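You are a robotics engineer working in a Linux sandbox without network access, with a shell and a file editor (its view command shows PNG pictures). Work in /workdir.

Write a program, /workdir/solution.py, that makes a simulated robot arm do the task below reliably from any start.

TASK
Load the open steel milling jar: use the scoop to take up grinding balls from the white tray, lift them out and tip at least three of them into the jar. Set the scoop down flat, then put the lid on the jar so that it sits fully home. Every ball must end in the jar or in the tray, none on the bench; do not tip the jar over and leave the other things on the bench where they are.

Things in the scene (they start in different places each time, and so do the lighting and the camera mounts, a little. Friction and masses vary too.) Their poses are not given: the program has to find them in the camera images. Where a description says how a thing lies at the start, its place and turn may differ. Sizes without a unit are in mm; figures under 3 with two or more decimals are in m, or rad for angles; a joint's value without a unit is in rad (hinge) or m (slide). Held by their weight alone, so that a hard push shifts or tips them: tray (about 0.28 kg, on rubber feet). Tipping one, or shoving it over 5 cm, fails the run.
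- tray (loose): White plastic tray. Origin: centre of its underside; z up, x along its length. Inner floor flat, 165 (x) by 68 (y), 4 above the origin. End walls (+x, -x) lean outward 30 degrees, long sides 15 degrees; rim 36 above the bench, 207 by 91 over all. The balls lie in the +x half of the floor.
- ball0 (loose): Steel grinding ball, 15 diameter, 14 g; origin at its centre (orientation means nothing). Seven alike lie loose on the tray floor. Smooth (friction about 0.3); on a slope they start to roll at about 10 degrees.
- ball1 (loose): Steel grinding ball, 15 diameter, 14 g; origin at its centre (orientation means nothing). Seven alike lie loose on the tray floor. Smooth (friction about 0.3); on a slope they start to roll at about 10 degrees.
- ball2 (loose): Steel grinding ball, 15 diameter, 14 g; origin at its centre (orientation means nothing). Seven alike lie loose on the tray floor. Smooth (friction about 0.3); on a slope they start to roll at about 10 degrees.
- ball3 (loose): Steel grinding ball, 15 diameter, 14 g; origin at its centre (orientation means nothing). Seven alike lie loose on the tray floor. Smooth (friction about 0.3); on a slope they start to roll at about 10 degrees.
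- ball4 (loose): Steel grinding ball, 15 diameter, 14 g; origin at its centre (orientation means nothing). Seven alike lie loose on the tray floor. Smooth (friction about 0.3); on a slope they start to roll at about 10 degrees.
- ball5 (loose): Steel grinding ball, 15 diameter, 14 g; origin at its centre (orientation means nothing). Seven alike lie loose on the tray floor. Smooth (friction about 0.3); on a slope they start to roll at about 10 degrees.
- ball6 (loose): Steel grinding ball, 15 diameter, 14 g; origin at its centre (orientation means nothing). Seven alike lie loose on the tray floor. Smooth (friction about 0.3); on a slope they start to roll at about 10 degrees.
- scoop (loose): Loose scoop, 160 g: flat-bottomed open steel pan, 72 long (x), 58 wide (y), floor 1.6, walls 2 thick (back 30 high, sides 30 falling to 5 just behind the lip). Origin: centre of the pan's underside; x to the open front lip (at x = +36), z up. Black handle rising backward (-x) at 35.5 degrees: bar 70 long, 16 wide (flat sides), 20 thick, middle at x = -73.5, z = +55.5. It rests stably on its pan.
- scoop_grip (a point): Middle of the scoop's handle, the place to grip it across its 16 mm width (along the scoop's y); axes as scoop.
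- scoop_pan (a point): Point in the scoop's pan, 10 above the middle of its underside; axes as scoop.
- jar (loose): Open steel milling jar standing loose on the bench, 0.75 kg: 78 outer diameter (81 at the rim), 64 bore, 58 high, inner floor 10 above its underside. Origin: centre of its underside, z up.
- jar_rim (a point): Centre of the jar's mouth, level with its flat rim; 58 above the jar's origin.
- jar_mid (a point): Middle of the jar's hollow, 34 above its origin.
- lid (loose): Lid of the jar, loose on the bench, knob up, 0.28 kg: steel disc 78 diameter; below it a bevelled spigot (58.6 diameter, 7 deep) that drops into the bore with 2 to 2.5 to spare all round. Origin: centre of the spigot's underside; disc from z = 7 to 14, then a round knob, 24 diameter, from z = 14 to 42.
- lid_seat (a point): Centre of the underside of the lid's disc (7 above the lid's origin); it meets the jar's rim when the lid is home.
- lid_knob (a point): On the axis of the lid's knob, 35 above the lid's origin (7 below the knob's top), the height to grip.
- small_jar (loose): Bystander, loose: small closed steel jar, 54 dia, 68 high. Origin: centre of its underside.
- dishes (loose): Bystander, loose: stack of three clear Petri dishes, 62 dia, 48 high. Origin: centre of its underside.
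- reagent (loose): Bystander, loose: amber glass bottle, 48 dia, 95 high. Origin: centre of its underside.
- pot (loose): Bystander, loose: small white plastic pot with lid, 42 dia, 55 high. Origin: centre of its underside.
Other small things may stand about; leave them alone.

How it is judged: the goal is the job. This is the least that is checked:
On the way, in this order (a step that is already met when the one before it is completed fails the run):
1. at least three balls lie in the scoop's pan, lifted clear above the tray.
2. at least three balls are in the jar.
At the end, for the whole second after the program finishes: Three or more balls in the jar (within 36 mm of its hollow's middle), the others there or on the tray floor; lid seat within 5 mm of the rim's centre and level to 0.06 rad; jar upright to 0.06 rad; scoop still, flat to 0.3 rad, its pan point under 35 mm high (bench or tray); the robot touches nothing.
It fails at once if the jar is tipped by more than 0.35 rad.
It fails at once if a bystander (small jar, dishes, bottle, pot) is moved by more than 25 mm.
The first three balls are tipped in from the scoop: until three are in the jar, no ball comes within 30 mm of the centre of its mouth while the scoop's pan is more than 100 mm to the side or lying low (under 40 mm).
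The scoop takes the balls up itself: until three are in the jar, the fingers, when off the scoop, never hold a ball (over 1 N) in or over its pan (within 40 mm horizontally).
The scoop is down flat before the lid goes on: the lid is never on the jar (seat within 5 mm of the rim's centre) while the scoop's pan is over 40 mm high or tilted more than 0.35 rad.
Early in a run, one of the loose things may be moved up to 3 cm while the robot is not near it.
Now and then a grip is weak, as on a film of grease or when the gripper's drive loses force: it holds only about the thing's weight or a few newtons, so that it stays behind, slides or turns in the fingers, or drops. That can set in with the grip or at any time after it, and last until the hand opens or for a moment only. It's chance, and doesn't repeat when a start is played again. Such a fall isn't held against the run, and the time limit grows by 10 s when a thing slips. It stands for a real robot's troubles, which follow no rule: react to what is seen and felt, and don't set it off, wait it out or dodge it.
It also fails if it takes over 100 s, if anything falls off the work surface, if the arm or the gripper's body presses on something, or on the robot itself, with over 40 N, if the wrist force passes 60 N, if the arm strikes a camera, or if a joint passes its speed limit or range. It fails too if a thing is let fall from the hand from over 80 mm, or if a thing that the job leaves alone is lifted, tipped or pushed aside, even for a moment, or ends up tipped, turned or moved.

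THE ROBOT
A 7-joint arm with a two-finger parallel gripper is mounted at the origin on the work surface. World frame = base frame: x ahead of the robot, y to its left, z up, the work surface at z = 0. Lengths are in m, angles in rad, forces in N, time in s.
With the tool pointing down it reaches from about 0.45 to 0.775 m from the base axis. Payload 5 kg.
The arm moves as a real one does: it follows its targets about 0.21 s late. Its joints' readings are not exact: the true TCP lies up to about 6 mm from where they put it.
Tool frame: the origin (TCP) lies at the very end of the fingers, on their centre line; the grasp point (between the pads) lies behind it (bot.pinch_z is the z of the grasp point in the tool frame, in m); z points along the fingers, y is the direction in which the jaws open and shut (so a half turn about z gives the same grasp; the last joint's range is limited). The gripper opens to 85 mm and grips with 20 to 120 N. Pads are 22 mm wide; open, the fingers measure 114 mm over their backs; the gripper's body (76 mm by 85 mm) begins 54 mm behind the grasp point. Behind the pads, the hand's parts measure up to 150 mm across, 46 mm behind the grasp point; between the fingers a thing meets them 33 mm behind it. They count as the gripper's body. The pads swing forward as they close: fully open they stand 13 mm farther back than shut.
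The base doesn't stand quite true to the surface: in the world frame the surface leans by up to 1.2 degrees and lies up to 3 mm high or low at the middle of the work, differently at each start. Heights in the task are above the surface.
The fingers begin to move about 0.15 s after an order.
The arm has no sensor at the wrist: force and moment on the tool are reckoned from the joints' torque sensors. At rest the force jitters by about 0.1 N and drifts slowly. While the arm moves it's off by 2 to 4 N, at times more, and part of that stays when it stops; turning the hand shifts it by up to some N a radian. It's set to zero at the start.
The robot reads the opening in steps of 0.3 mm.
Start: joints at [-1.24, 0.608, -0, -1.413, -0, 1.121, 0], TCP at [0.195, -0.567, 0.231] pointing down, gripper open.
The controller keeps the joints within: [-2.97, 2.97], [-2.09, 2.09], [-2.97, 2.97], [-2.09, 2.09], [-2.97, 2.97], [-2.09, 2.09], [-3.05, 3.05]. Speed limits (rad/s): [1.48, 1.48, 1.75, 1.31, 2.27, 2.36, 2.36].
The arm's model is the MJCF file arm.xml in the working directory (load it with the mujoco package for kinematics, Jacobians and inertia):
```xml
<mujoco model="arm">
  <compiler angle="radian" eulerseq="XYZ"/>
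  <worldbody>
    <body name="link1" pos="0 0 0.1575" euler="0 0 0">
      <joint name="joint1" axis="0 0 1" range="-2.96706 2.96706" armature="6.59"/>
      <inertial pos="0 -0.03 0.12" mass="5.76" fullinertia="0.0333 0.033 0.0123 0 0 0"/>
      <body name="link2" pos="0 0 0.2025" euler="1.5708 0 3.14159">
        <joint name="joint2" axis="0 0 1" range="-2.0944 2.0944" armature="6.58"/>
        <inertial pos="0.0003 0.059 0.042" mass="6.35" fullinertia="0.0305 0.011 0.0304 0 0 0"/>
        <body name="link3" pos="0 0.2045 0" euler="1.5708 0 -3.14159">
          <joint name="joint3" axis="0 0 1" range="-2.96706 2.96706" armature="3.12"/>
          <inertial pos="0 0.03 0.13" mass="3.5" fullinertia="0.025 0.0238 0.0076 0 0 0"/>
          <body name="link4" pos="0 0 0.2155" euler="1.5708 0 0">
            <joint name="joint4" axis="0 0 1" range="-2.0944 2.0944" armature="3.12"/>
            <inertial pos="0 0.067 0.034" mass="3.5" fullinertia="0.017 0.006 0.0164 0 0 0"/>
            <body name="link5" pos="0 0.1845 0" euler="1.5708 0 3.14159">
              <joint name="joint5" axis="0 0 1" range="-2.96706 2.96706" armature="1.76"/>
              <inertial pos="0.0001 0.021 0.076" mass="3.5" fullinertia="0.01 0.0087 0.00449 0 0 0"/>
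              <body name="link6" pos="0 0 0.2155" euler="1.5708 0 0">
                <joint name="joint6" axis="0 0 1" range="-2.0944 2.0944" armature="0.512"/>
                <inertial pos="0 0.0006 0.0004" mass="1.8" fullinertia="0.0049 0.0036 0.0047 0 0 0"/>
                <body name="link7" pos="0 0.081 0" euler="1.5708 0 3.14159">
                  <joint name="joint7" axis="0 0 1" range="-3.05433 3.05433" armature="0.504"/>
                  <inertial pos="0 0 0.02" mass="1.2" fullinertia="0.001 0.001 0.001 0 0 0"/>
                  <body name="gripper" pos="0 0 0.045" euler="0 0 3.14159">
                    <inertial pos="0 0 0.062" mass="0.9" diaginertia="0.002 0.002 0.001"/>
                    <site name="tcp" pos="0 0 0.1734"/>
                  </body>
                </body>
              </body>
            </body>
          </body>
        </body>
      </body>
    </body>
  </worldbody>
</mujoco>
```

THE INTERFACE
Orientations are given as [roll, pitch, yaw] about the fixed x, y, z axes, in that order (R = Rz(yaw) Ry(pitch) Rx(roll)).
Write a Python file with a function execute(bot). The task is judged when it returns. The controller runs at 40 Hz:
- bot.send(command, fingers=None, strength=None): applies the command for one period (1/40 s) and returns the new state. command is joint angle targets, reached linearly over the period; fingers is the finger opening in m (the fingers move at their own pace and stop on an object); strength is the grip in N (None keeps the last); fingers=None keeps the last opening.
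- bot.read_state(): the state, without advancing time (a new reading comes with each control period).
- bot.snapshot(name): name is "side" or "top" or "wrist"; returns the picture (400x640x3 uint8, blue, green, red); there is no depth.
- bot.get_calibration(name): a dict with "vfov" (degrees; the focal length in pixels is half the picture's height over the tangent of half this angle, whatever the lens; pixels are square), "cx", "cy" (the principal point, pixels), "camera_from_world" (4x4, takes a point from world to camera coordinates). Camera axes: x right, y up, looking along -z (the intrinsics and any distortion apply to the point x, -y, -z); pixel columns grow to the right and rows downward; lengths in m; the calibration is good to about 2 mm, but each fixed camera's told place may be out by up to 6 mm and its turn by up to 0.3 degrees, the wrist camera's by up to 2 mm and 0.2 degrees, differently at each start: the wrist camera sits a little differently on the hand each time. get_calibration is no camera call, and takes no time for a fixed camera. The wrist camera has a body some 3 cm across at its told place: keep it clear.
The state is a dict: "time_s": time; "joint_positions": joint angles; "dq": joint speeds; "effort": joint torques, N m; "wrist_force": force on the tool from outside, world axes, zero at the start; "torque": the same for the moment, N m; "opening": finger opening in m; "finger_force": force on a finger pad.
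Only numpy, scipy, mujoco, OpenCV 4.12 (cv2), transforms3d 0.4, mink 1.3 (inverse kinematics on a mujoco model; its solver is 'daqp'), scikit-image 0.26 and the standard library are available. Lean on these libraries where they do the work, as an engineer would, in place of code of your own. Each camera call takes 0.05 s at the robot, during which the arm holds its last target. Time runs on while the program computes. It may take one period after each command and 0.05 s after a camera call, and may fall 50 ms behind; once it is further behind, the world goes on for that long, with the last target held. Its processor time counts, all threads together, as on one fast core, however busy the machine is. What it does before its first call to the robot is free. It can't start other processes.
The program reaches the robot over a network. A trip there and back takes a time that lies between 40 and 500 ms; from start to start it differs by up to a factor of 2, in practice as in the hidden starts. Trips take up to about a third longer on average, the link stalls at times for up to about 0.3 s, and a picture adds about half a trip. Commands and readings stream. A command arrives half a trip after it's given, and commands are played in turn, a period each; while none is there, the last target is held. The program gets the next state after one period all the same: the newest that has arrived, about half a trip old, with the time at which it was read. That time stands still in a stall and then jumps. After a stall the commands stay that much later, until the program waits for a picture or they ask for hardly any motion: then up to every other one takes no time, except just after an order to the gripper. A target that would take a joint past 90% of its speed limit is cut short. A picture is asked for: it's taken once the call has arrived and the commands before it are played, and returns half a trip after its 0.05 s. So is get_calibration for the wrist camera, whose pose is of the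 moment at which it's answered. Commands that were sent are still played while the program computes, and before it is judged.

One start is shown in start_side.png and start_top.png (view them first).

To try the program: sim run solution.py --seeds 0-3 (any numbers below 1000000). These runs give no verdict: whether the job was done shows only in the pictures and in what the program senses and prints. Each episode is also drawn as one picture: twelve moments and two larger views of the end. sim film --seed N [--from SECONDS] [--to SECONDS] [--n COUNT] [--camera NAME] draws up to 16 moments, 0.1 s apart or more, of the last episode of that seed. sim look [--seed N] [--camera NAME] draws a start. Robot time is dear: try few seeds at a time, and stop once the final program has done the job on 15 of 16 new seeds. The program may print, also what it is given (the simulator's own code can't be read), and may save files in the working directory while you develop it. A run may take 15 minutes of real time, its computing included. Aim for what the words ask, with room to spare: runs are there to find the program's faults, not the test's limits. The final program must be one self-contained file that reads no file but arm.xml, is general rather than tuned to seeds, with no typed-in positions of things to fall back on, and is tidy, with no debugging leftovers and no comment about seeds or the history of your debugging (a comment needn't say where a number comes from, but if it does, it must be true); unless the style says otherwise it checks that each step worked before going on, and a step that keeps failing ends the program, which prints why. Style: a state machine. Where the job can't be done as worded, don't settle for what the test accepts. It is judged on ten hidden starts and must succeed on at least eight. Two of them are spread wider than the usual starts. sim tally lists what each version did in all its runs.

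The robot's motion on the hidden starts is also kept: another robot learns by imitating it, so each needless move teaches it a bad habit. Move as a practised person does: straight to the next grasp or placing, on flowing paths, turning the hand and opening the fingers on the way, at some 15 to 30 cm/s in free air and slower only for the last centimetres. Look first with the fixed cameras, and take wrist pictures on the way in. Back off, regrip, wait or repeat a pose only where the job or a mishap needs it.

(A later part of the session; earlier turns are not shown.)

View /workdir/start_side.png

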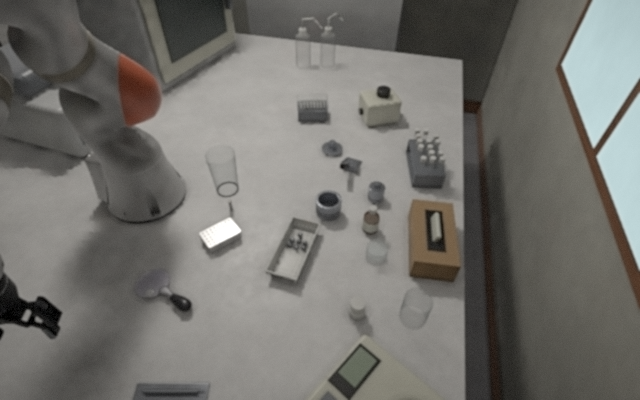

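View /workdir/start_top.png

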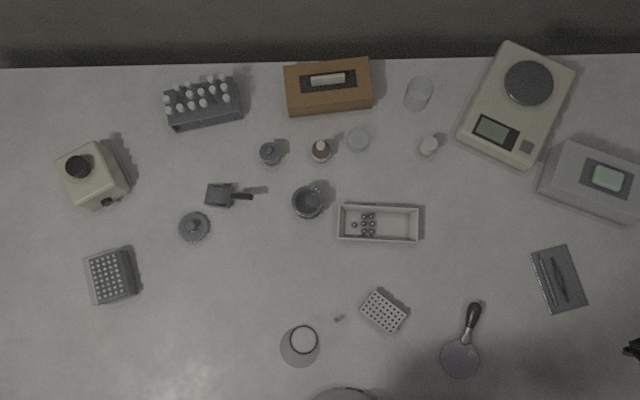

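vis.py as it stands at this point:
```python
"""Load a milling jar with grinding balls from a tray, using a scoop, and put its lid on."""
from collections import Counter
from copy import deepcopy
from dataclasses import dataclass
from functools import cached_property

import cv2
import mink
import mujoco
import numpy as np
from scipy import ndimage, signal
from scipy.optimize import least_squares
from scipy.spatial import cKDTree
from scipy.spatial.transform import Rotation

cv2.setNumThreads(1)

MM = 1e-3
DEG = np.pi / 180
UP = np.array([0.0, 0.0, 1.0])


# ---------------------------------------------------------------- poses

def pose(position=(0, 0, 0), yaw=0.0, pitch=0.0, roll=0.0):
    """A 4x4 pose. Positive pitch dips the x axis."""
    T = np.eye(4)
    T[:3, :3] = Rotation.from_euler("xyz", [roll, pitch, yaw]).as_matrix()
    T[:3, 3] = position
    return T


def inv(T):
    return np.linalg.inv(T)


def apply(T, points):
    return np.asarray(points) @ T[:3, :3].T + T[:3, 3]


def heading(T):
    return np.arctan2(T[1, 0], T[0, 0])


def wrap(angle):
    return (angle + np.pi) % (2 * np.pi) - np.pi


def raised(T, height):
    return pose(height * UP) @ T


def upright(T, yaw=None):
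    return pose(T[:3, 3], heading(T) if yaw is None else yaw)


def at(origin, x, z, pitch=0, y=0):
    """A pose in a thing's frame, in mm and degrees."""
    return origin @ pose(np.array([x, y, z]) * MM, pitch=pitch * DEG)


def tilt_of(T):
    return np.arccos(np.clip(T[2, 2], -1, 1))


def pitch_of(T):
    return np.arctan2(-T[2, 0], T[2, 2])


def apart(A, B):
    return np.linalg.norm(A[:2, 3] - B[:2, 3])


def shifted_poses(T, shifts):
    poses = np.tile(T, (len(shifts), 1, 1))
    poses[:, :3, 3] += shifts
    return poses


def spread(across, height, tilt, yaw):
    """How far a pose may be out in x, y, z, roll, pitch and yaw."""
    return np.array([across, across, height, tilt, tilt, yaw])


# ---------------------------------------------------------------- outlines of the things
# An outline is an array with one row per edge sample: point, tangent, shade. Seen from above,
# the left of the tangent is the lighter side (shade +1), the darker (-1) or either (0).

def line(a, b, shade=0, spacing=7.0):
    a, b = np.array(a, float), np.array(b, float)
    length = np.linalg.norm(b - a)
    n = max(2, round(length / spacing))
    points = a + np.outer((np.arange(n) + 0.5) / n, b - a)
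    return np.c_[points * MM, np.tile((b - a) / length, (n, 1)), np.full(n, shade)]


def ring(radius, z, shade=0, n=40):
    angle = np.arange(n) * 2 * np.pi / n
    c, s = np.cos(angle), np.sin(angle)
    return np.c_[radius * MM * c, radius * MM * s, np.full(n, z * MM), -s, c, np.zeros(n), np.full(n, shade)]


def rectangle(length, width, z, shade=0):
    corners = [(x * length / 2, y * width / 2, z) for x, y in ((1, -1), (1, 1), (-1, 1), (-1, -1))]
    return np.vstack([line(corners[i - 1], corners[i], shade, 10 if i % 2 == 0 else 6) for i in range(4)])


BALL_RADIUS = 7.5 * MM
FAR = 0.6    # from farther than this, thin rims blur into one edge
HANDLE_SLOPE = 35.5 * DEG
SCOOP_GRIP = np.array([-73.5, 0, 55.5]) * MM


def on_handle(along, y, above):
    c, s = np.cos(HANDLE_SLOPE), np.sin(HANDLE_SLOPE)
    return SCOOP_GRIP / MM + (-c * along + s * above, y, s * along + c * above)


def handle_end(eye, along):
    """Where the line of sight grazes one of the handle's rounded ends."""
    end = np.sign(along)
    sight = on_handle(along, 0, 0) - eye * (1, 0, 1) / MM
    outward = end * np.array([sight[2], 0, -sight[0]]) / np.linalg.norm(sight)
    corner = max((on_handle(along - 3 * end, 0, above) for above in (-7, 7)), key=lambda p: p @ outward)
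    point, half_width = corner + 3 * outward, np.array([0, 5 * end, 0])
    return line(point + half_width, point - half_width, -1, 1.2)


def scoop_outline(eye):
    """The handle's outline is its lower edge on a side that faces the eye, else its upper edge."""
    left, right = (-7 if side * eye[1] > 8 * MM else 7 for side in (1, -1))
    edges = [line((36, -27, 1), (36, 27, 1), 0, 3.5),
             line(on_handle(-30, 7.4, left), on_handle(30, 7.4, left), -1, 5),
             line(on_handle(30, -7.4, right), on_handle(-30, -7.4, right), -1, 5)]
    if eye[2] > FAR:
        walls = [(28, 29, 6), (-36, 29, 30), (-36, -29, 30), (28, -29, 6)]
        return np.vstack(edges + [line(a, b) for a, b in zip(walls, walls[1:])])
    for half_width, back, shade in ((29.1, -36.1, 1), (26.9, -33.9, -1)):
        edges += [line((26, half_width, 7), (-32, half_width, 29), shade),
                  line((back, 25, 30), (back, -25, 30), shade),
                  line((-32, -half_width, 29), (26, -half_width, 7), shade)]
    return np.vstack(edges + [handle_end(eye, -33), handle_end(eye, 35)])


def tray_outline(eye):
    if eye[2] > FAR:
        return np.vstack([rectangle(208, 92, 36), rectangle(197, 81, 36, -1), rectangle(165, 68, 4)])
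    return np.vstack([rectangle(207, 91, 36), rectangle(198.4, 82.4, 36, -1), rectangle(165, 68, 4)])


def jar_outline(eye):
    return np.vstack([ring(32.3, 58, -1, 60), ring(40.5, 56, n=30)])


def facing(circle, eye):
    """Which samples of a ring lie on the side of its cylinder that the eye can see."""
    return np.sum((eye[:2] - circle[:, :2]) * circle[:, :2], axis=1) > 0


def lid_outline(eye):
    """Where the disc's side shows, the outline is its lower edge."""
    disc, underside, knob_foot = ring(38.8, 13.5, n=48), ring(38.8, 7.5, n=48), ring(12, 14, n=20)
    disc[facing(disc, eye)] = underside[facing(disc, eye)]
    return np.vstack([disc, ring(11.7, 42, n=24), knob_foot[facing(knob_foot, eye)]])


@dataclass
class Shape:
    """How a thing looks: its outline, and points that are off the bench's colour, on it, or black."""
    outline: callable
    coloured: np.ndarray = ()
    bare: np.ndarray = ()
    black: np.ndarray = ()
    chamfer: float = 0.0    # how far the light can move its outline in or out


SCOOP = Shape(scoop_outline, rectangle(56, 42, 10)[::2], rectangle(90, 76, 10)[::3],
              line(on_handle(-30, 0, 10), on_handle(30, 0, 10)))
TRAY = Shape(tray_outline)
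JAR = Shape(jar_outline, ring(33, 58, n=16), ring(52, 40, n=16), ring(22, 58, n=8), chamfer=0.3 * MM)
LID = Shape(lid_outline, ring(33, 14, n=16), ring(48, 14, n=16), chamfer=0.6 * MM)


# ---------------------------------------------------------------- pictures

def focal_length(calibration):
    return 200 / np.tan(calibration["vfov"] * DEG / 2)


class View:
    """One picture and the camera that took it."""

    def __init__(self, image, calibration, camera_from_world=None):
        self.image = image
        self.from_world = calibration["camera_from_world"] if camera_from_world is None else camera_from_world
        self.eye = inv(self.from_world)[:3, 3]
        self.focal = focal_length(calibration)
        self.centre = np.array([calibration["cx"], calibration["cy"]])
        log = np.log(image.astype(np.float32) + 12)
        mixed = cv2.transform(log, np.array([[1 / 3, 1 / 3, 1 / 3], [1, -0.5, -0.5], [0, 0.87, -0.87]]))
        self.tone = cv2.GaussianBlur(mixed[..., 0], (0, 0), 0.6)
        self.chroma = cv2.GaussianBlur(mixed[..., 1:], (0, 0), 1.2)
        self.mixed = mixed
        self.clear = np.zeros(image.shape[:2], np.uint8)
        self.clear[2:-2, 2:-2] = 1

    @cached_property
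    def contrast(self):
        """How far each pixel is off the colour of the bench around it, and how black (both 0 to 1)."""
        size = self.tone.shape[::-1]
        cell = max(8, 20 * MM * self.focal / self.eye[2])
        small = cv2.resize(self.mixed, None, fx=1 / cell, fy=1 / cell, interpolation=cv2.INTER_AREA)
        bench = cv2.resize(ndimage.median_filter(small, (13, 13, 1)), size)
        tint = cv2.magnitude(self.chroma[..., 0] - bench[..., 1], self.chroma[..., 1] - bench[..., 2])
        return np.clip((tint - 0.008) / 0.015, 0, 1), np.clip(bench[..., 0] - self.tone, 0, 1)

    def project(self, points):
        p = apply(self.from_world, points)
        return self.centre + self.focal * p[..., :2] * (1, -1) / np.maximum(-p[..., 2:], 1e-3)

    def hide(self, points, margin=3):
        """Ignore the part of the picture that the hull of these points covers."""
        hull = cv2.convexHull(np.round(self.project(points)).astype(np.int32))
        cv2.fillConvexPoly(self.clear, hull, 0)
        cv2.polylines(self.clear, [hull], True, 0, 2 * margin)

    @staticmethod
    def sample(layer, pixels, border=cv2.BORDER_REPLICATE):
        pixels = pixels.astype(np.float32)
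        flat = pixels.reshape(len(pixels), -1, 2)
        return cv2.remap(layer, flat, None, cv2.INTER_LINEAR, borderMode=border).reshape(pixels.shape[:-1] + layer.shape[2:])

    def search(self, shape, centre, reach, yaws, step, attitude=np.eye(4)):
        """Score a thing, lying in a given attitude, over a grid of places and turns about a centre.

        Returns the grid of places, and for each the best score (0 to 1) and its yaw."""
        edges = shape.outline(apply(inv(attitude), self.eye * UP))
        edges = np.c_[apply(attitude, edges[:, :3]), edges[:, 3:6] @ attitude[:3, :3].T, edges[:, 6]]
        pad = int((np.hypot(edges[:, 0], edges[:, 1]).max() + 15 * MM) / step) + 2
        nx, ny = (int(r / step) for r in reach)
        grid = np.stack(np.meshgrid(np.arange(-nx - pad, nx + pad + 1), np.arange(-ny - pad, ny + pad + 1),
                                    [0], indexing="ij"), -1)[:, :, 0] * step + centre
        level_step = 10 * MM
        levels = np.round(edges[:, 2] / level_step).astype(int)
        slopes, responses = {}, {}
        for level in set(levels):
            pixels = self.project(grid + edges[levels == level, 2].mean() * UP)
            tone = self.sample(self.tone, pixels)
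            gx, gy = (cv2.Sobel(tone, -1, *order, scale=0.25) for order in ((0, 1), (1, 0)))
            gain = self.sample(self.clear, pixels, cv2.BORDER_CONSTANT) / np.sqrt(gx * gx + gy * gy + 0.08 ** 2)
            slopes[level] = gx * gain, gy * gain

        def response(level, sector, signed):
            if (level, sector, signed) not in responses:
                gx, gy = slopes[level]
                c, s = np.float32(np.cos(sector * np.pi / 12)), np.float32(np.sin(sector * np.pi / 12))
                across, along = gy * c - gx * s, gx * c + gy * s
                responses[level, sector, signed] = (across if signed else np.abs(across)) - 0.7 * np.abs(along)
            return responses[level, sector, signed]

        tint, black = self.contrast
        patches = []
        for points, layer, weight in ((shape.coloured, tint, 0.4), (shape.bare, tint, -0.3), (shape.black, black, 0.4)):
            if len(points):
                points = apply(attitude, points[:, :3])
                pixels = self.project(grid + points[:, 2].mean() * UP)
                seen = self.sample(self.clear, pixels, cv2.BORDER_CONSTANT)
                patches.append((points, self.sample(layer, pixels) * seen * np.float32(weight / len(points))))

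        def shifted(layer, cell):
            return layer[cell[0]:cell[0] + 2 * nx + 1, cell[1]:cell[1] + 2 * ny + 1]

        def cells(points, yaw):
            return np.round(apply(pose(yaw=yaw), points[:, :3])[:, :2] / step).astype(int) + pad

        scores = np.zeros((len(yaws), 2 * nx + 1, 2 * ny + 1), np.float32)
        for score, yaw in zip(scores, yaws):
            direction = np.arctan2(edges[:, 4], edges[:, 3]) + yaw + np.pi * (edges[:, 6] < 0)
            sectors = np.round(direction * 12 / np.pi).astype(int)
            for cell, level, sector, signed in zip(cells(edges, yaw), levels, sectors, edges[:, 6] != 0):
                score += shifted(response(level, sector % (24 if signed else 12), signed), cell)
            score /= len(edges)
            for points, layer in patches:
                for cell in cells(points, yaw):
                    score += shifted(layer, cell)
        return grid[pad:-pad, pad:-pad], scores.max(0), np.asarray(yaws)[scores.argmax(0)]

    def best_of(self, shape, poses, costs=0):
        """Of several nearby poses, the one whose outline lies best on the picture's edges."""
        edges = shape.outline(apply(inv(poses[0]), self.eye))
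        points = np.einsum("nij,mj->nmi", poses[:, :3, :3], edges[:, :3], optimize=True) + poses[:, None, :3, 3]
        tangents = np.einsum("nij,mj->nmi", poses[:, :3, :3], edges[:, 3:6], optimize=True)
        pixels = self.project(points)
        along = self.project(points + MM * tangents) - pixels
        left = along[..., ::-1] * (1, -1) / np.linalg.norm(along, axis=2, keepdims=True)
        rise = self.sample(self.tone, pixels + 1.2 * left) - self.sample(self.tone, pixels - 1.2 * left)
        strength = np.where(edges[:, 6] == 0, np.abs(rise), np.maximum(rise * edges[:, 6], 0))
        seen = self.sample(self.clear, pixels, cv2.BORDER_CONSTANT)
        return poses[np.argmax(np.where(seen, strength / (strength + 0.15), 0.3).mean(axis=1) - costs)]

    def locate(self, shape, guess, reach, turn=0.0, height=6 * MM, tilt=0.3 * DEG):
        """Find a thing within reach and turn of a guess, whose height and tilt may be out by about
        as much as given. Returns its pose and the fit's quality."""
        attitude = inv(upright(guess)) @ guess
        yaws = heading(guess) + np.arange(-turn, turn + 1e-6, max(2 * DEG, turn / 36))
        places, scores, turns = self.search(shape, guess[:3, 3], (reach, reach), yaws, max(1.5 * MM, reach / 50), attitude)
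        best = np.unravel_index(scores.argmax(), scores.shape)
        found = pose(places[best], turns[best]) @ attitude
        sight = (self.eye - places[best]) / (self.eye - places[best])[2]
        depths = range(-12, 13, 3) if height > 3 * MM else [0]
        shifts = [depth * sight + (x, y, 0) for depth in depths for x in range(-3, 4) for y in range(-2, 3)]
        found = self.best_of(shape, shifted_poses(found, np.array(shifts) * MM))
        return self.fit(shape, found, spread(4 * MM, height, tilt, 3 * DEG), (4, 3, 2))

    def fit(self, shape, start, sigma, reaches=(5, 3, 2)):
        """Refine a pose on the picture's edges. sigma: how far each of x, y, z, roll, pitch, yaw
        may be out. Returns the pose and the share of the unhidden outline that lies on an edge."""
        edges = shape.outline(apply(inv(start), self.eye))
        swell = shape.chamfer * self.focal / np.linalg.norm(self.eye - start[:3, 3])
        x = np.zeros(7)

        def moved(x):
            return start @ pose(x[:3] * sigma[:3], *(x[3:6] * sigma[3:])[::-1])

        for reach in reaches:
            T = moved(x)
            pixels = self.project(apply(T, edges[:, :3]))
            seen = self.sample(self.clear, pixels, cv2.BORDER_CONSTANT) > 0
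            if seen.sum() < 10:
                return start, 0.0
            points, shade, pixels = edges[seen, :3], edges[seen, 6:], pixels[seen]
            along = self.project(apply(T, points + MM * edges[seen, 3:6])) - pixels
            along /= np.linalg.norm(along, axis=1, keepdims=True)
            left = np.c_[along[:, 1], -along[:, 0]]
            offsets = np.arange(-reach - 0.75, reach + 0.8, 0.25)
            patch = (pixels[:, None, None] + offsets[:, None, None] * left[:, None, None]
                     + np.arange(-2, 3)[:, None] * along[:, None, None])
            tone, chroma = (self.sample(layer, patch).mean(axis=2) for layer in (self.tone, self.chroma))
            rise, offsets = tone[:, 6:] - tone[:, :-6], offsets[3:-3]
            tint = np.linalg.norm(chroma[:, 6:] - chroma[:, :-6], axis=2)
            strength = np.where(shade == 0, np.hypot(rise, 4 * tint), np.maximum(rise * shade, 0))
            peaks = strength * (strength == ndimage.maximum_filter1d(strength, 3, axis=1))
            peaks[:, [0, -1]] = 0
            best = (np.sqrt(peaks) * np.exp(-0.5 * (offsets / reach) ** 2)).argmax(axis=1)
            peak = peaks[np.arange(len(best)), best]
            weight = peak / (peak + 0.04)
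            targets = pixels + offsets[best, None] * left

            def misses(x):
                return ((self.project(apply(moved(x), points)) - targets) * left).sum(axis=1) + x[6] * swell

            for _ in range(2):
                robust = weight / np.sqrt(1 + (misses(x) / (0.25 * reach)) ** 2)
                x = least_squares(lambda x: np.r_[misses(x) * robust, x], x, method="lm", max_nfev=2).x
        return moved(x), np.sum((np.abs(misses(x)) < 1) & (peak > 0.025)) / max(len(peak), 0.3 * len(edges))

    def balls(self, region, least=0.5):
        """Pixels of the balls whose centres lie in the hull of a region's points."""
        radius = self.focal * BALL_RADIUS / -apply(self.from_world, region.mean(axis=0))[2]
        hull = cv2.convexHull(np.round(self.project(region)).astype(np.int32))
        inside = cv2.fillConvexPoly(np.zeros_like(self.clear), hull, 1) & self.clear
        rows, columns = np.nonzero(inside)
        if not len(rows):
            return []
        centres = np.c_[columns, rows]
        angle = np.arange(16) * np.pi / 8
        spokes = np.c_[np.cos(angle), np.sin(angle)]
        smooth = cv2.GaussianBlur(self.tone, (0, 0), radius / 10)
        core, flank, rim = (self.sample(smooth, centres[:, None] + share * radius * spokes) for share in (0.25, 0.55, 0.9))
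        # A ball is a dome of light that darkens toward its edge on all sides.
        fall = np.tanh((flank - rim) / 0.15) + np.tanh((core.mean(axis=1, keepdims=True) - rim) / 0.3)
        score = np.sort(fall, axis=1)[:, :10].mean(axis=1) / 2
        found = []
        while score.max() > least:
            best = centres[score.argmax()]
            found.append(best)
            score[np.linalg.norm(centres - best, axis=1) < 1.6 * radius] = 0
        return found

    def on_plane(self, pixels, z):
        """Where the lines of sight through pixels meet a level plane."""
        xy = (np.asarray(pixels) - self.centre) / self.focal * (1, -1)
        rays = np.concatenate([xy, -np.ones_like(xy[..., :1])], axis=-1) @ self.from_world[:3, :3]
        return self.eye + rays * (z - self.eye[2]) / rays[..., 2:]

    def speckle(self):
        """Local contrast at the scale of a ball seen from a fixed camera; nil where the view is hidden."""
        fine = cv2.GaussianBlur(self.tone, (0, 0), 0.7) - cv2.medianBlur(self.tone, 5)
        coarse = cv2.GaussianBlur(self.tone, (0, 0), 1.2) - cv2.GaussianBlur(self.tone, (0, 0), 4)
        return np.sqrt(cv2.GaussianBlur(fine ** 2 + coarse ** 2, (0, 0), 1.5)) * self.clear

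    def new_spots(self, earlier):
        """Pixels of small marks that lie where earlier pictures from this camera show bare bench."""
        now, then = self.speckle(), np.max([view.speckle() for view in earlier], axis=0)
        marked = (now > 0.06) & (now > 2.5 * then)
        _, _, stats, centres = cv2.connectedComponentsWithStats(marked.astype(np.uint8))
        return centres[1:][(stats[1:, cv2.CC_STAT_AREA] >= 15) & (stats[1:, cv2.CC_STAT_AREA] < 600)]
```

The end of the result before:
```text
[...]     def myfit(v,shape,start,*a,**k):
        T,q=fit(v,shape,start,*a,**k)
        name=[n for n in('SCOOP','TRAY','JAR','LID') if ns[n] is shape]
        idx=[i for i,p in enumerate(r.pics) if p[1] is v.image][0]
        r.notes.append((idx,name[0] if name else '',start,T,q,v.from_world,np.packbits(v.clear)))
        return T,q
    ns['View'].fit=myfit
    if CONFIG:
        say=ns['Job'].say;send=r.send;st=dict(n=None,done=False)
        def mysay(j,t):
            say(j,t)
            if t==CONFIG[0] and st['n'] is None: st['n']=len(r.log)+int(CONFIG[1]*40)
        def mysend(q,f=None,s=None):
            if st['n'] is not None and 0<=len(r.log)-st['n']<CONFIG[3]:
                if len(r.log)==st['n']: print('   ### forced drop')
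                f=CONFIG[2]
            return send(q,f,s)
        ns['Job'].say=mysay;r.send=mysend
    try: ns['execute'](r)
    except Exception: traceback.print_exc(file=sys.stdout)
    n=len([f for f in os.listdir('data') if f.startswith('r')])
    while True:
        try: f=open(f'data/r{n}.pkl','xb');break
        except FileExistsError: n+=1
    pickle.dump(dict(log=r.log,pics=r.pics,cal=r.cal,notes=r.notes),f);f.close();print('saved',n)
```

```bash
cd /workdir && cat ed.py && cp job.py job_v1.py && cp vis.py vis_v1.py && python - <<'EOF'
import re
def sub(f,a,b):
    s=open(f).read(); assert s.count(a)==1,(a,s.count(a)); open(f,'w').write(s.replace(a,b))
def between(f,a,b,new):
    s=open(f).read(); i=s.index(a); j=s.index(b,i) if b else len(s); open(f,'w').write(s[:i]+new+s[j:])

sub('vis.py','from scipy.spatial import cKDTree','from scipy.spatial import ConvexHull, cKDTree')
sub('vis.py','''        angle = np.arange(16) * np.pi / 8
        spokes = np.c_[np.cos(angle), np.sin(angle)]
        smooth = cv2.GaussianBlur(self.tone, (0, 0), radius / 10)
        core, flank, rim = (self.sample(smooth, centres[:, None] + share * radius * spokes) for share in (0.25, 0.55, 0.9))
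''','''        smooth = cv2.GaussianBlur(self.tone, (0, 0), radius / 10)
        core, flank, rim = (self.sample(smooth, centres[:, None] + r * radius * SPOKES) for r in (0.25, 0.55, 0.9))
''')
sub('vis.py','''        found = []
        while score.max() > least:
            best = centres[score.argmax()]
            found.append(best)
            score[np.linalg.norm(centres - best, axis=1) < 1.6 * radius] = 0
        return found
''','''        return strongest(centres, score, least, 1.6 * radius)
''')
sub('vis.py','''def focal_length(calibration):''','''SPOKES = ring(1 / MM, 0, n=16)[:, :2]


def strongest(pixels, scores, least, spacing):
    """The best-scoring pixels, no two of them closer than the spacing."""
    found = []
    while scores.max(initial=0) > least:
        found.append(pixels[scores.argmax()])
        scores = scores * (np.linalg.norm(pixels - found[-1], axis=1) >= spacing)
    return np.reshape(found, (-1, 2))


def focal_length(calibration):''')
sub('vis.py','''        if not len(rows):
            return []
        centres = np.c_[columns, rows]
''','''        centres = np.c_[columns, rows]
        if not len(centres):
            return centres
''')
between('vis.py','    def speckle(self):',None,'''    def new_balls(self, earlier):
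        """Pixels of far-off balls, dark rings on a lighter bench, that earlier pictures from this camera lack."""
        radius = self.focal * BALL_RADIUS / self.eye[2]

        def ringed(view, pixels):
            rim, around = (self.sample(view.tone, pixels[:, None] + r * radius * SPOKES) for r in (0.8, 1.9))
            return np.sort(around - rim, axis=1)[:, :12].mean(axis=1)

        darker = cv2.GaussianBlur(self.tone, (0, 0), 2 * radius) - cv2.GaussianBlur(self.tone, (0, 0), 0.6 * radius)
        pixels = np.argwhere(darker * self.clear > 0.02)[:32000, ::-1]
        now = ringed(self, pixels)
        pixels, now = pixels[now > 0.1], now[now > 0.1]
        if not len(pixels):
            return pixels
        then = np.max([ringed(view, pixels + shift) for view in earlier for shift in SPOKES[::4]], axis=0)
        return strongest(pixels, now * (now > 2 * then), 0.11, 2 * radius)
''')
EOF
cat vis.py arm.py job.py > build.py; cat show.py | head -30; ls data; python - <<'EOF'
from show import *
d=load(12);c=d['cal']['top'][0]
v=View(d['pics'][0][1],c);print(v.focal*BALL_RADIUS/v.eye[2],v.eye)
EOF
```

```text
def sub(s,a,b):
    assert s.count(a)>=1,a
    return s.replace(a,b)
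def between(s,a,b,new):
    i=s.index(a);j=s.index(b,i);return s[:i]+new+s[j:]
import pickle,sys,cv2,numpy as np
src=open('build.py').read();import types;mod=types.ModuleType('sol');sys.modules['sol']=mod;exec(src,mod.__dict__);globals().update({k:v for k,v in mod.__dict__.items() if not k.startswith('__')})
def load(n): return pickle.load(open(f'data/r{n}.pkl','rb'))
def drawn(d,i,k=2,marks=True):
    n,im,st,_=d['pics'][i];big=cv2.resize(cv2.convertScaleAbs(im,alpha=1.3),None,fx=k,fy=k,interpolation=cv2.INTER_CUBIC)
    for idx,name,start,T,q,fw,clear in d['notes']:
        if idx==i and name and marks:
            v=View(im,d['cal'][n][0],fw);cl=np.unpackbits(clear).reshape(400,640)
            for x in v.project(apply(T,globals()[name].outline(apply(inv(T),v.eye))[:,:3])):
                u=np.clip(np.round(x).astype(int),0,(639,399))
                if cl[u[1],u[0]]: cv2.circle(big,tuple(np.round(x*k+(k-1)/2).astype(int)),1,(0,0,255),-1)
    return big
def sheet(ims,w):
    ims=ims+[ims[0]*0]*(-len(ims)%w);return np.vstack([np.hstack(ims[i:i+w]) for i in range(0,len(ims),w)])
if __name__=='__main__':
    d=load(sys.argv[1]);ims=[]
    for i,p in enumerate(d['pics']):
        if len(sys.argv)>2 and str(i) not in sys.argv[2:]: continue
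        b=drawn(d,i)
        b=cv2.resize(b[0:640,360:960],(480,512),interpolation=cv2.INTER_AREA) if p[0]=='wrist' else cv2.resize(b[100:700,250:1050],(480,512),interpolation=cv2.INTER_AREA)
        cv2.putText(b,f"{i} t={p[2]['time_s']:.1f}",(5,20),0,.6,(0,255,255),2);ims.append(b)
    cv2.imwrite('m.png',sheet(ims,4))
p0_0.pkl
p1.pkl
r0.pkl
r1.pkl
r10.pkl
r11.pkl
r12.pkl
r13.pkl
r2.pkl
r3.pkl
r4.pkl
r5.pkl
r6.pkl
r7.pkl
r8.pkl
r9.pkl
2.849260104876062 [0.37718552 0.04940736 1.21661372]
```

```bash
cd /workdir && cat > t_st.py <<'EOF'
from show import *
import time
ims=[]
for n in sys.argv[1:]:
    d=load(n);c=d['cal']['top'][0]
    tops=[i for i,p in enumerate(d['pics']) if p[0]=='top']
    def mk(i):
        v=View(d['pics'][i][1],c)
        q=d['pics'][i][2]['joint_positions']
        cfg=mink.Configuration(mujoco.MjModel.from_xml_path('arm.xml'));cfg.update(q)
        j=[*cfg.data.xpos[1:],cfg.get_transform_frame_to_world('tcp','site').translation()];g=ring(105,0,n=12)[:,:3]
        for a,b in zip(j,j[1:]): v.hide(np.vstack([a+g,b+g]))
        return v
    E=[mk(i) for i in tops[:2]]
    for i in tops[2:]:
        v=mk(i);t=time.process_time();s=v.new_balls(E);t=time.process_time()-t
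        P=v.on_plane(s,0.0075);r=np.hypot(P[:,0],P[:,1]);s=s[(r>.3)&(r<.9)]
        print(n,i,round(t,3),s.tolist())
        b=cv2.resize(cv2.convertScaleAbs(v.image*(0.6+0.4*v.clear[...,None]),alpha=1.4),None,fx=1.5,fy=1.5)
        for x in s: cv2.circle(b,tuple((x*1.5).astype(int)),9,(0,0,255),1)
        ims.append(b[60:520,150:810])
cv2.imwrite('m.png',sheet(ims,3))
EOF
python t_st.py 3 4 5 6 7 8 9 10 11 12 13
```

View /workdir/m.png

```text
3 9 0.041 [[415, 200], [418, 181], [500, 136]]
4 8 0.051 [[287, 192], [403, 202], [289, 201], [400, 197]]
5 8 0.047 [[355, 212], [360, 221], [364, 213]]
6 8 0.033 [[438, 175], [437, 181], [325, 254], [419, 183]]
7 14 0.033 [[418, 249], [334, 233], [338, 253], [415, 254]]
8 8 0.037 [[334, 221], [447, 230], [445, 224]]
9 8 0.041 [[447, 249], [445, 255]]
10 8 0.036 [[427, 176], [418, 170]]
11 8 0.045 [[440, 248], [435, 243]]
12 8 0.045 [[418, 211], [395, 214], [193, 218], [291, 208], [446, 249], [373, 236], [444, 255], [366, 223], [410, 214], [399, 224], [306, 273], [385, 214], [392, 231], [371, 220], [458, 317]]
12 19 0.041 [[440, 243], [460, 247], [375, 308], [399, 253]]
13 11 0.035 []
```

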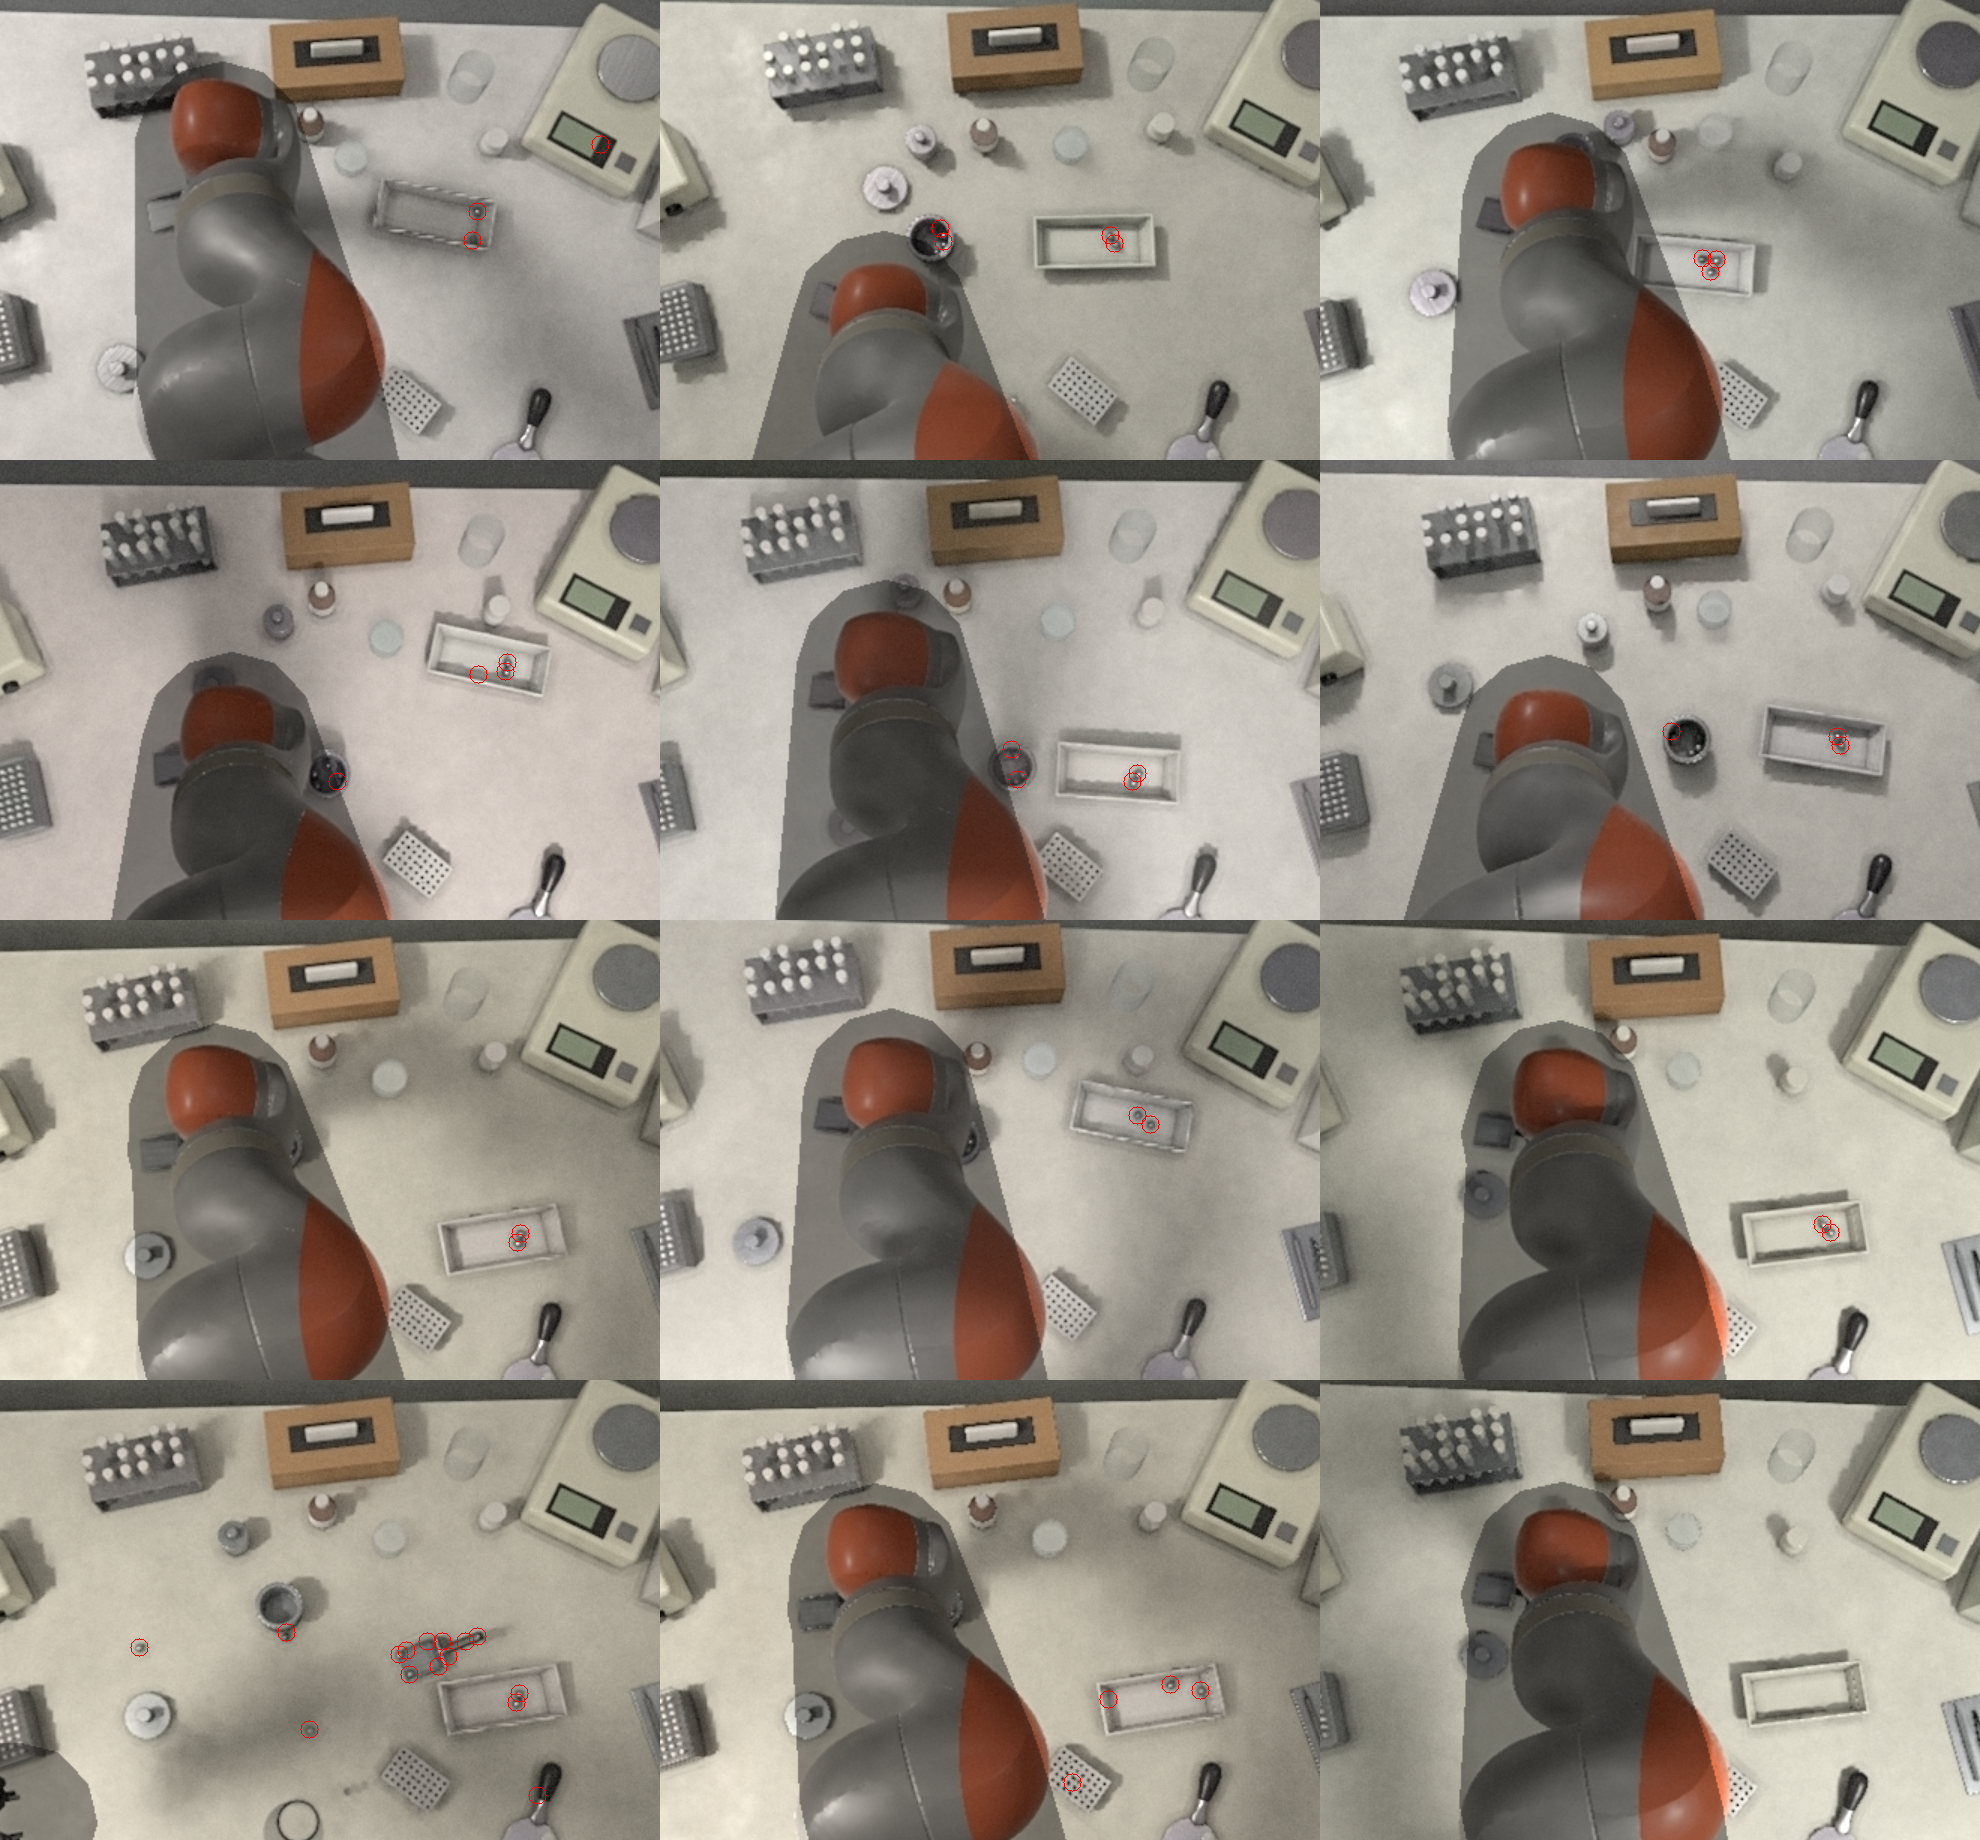

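```bash
cd /workdir && cat > e2.py <<'EOF'
def sub(f,a,b):
    s=open(f).read(); assert s.count(a)==1,(a,s.count(a)); open(f,'w').write(s.replace(a,b))
def between(f,a,b,new):
    s=open(f).read(); i=s.index(a); j=s.index(b,i) if b else len(s); open(f,'w').write(s[:i]+new+s[j:])
EOF
python - <<'EOF'
from e2 import *
between('vis.py','    def new_balls(self',None,'''    def new_balls(self, earlier):
        """Pixels of far-off balls, dark rings on a lighter bench, where earlier pictures show bare bench."""
        radius = self.focal * BALL_RADIUS / self.eye[2]

        def steps(view, pixels):
            rim, around = (self.sample(view.tone, pixels[:, None] + r * radius * SPOKES) for r in (0.8, 1.9))
            return np.sort(around - rim, axis=1)

        darker = cv2.GaussianBlur(self.tone, (0, 0), 2 * radius) - cv2.GaussianBlur(self.tone, (0, 0), 0.6 * radius)
        pixels = np.argwhere(darker * self.clear > 0.02)[:32000, ::-1]
        now = steps(self, pixels)[:, :12].mean(axis=1)
        then = np.max([np.abs(steps(view, pixels))[:, 4:12].mean(axis=1) * view.clear[pixels[:, 1], pixels[:, 0]]
                       for view in earlier], axis=0)
        return strongest(pixels, now * (now > 2.5 * then), 0.11, 2 * radius)
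''')
EOF
cat vis.py arm.py job.py > build.py; python t_st.py 3 4 5 6 7 8 9 10 11 12 13
```

```text
3 9 0.073 [[415, 200], [418, 181]]
4 8 0.089 [[286, 192], [403, 202], [288, 201], [400, 197]]
5 8 0.076 [[355, 212], [360, 221], [364, 213]]
6 8 0.078 [[438, 175], [437, 181]]
7 14 0.098 [[418, 249], [415, 254]]
8 8 0.095 [[447, 230], [199, 199], [445, 224]]
9 8 0.075 [[447, 249], [445, 255]]
10 8 0.075 [[427, 176], [418, 170]]
11 8 0.087 [[440, 248], [435, 243]]
12 8 0.088 [[418, 211], [395, 214], [193, 218], [291, 208], [446, 249], [373, 236], [444, 255], [366, 223], [410, 214], [399, 224], [306, 273], [385, 214], [392, 231], [371, 220]]
12 19 0.072 [[440, 243], [460, 247], [401, 271], [396, 247]]
13 11 0.08 []
```

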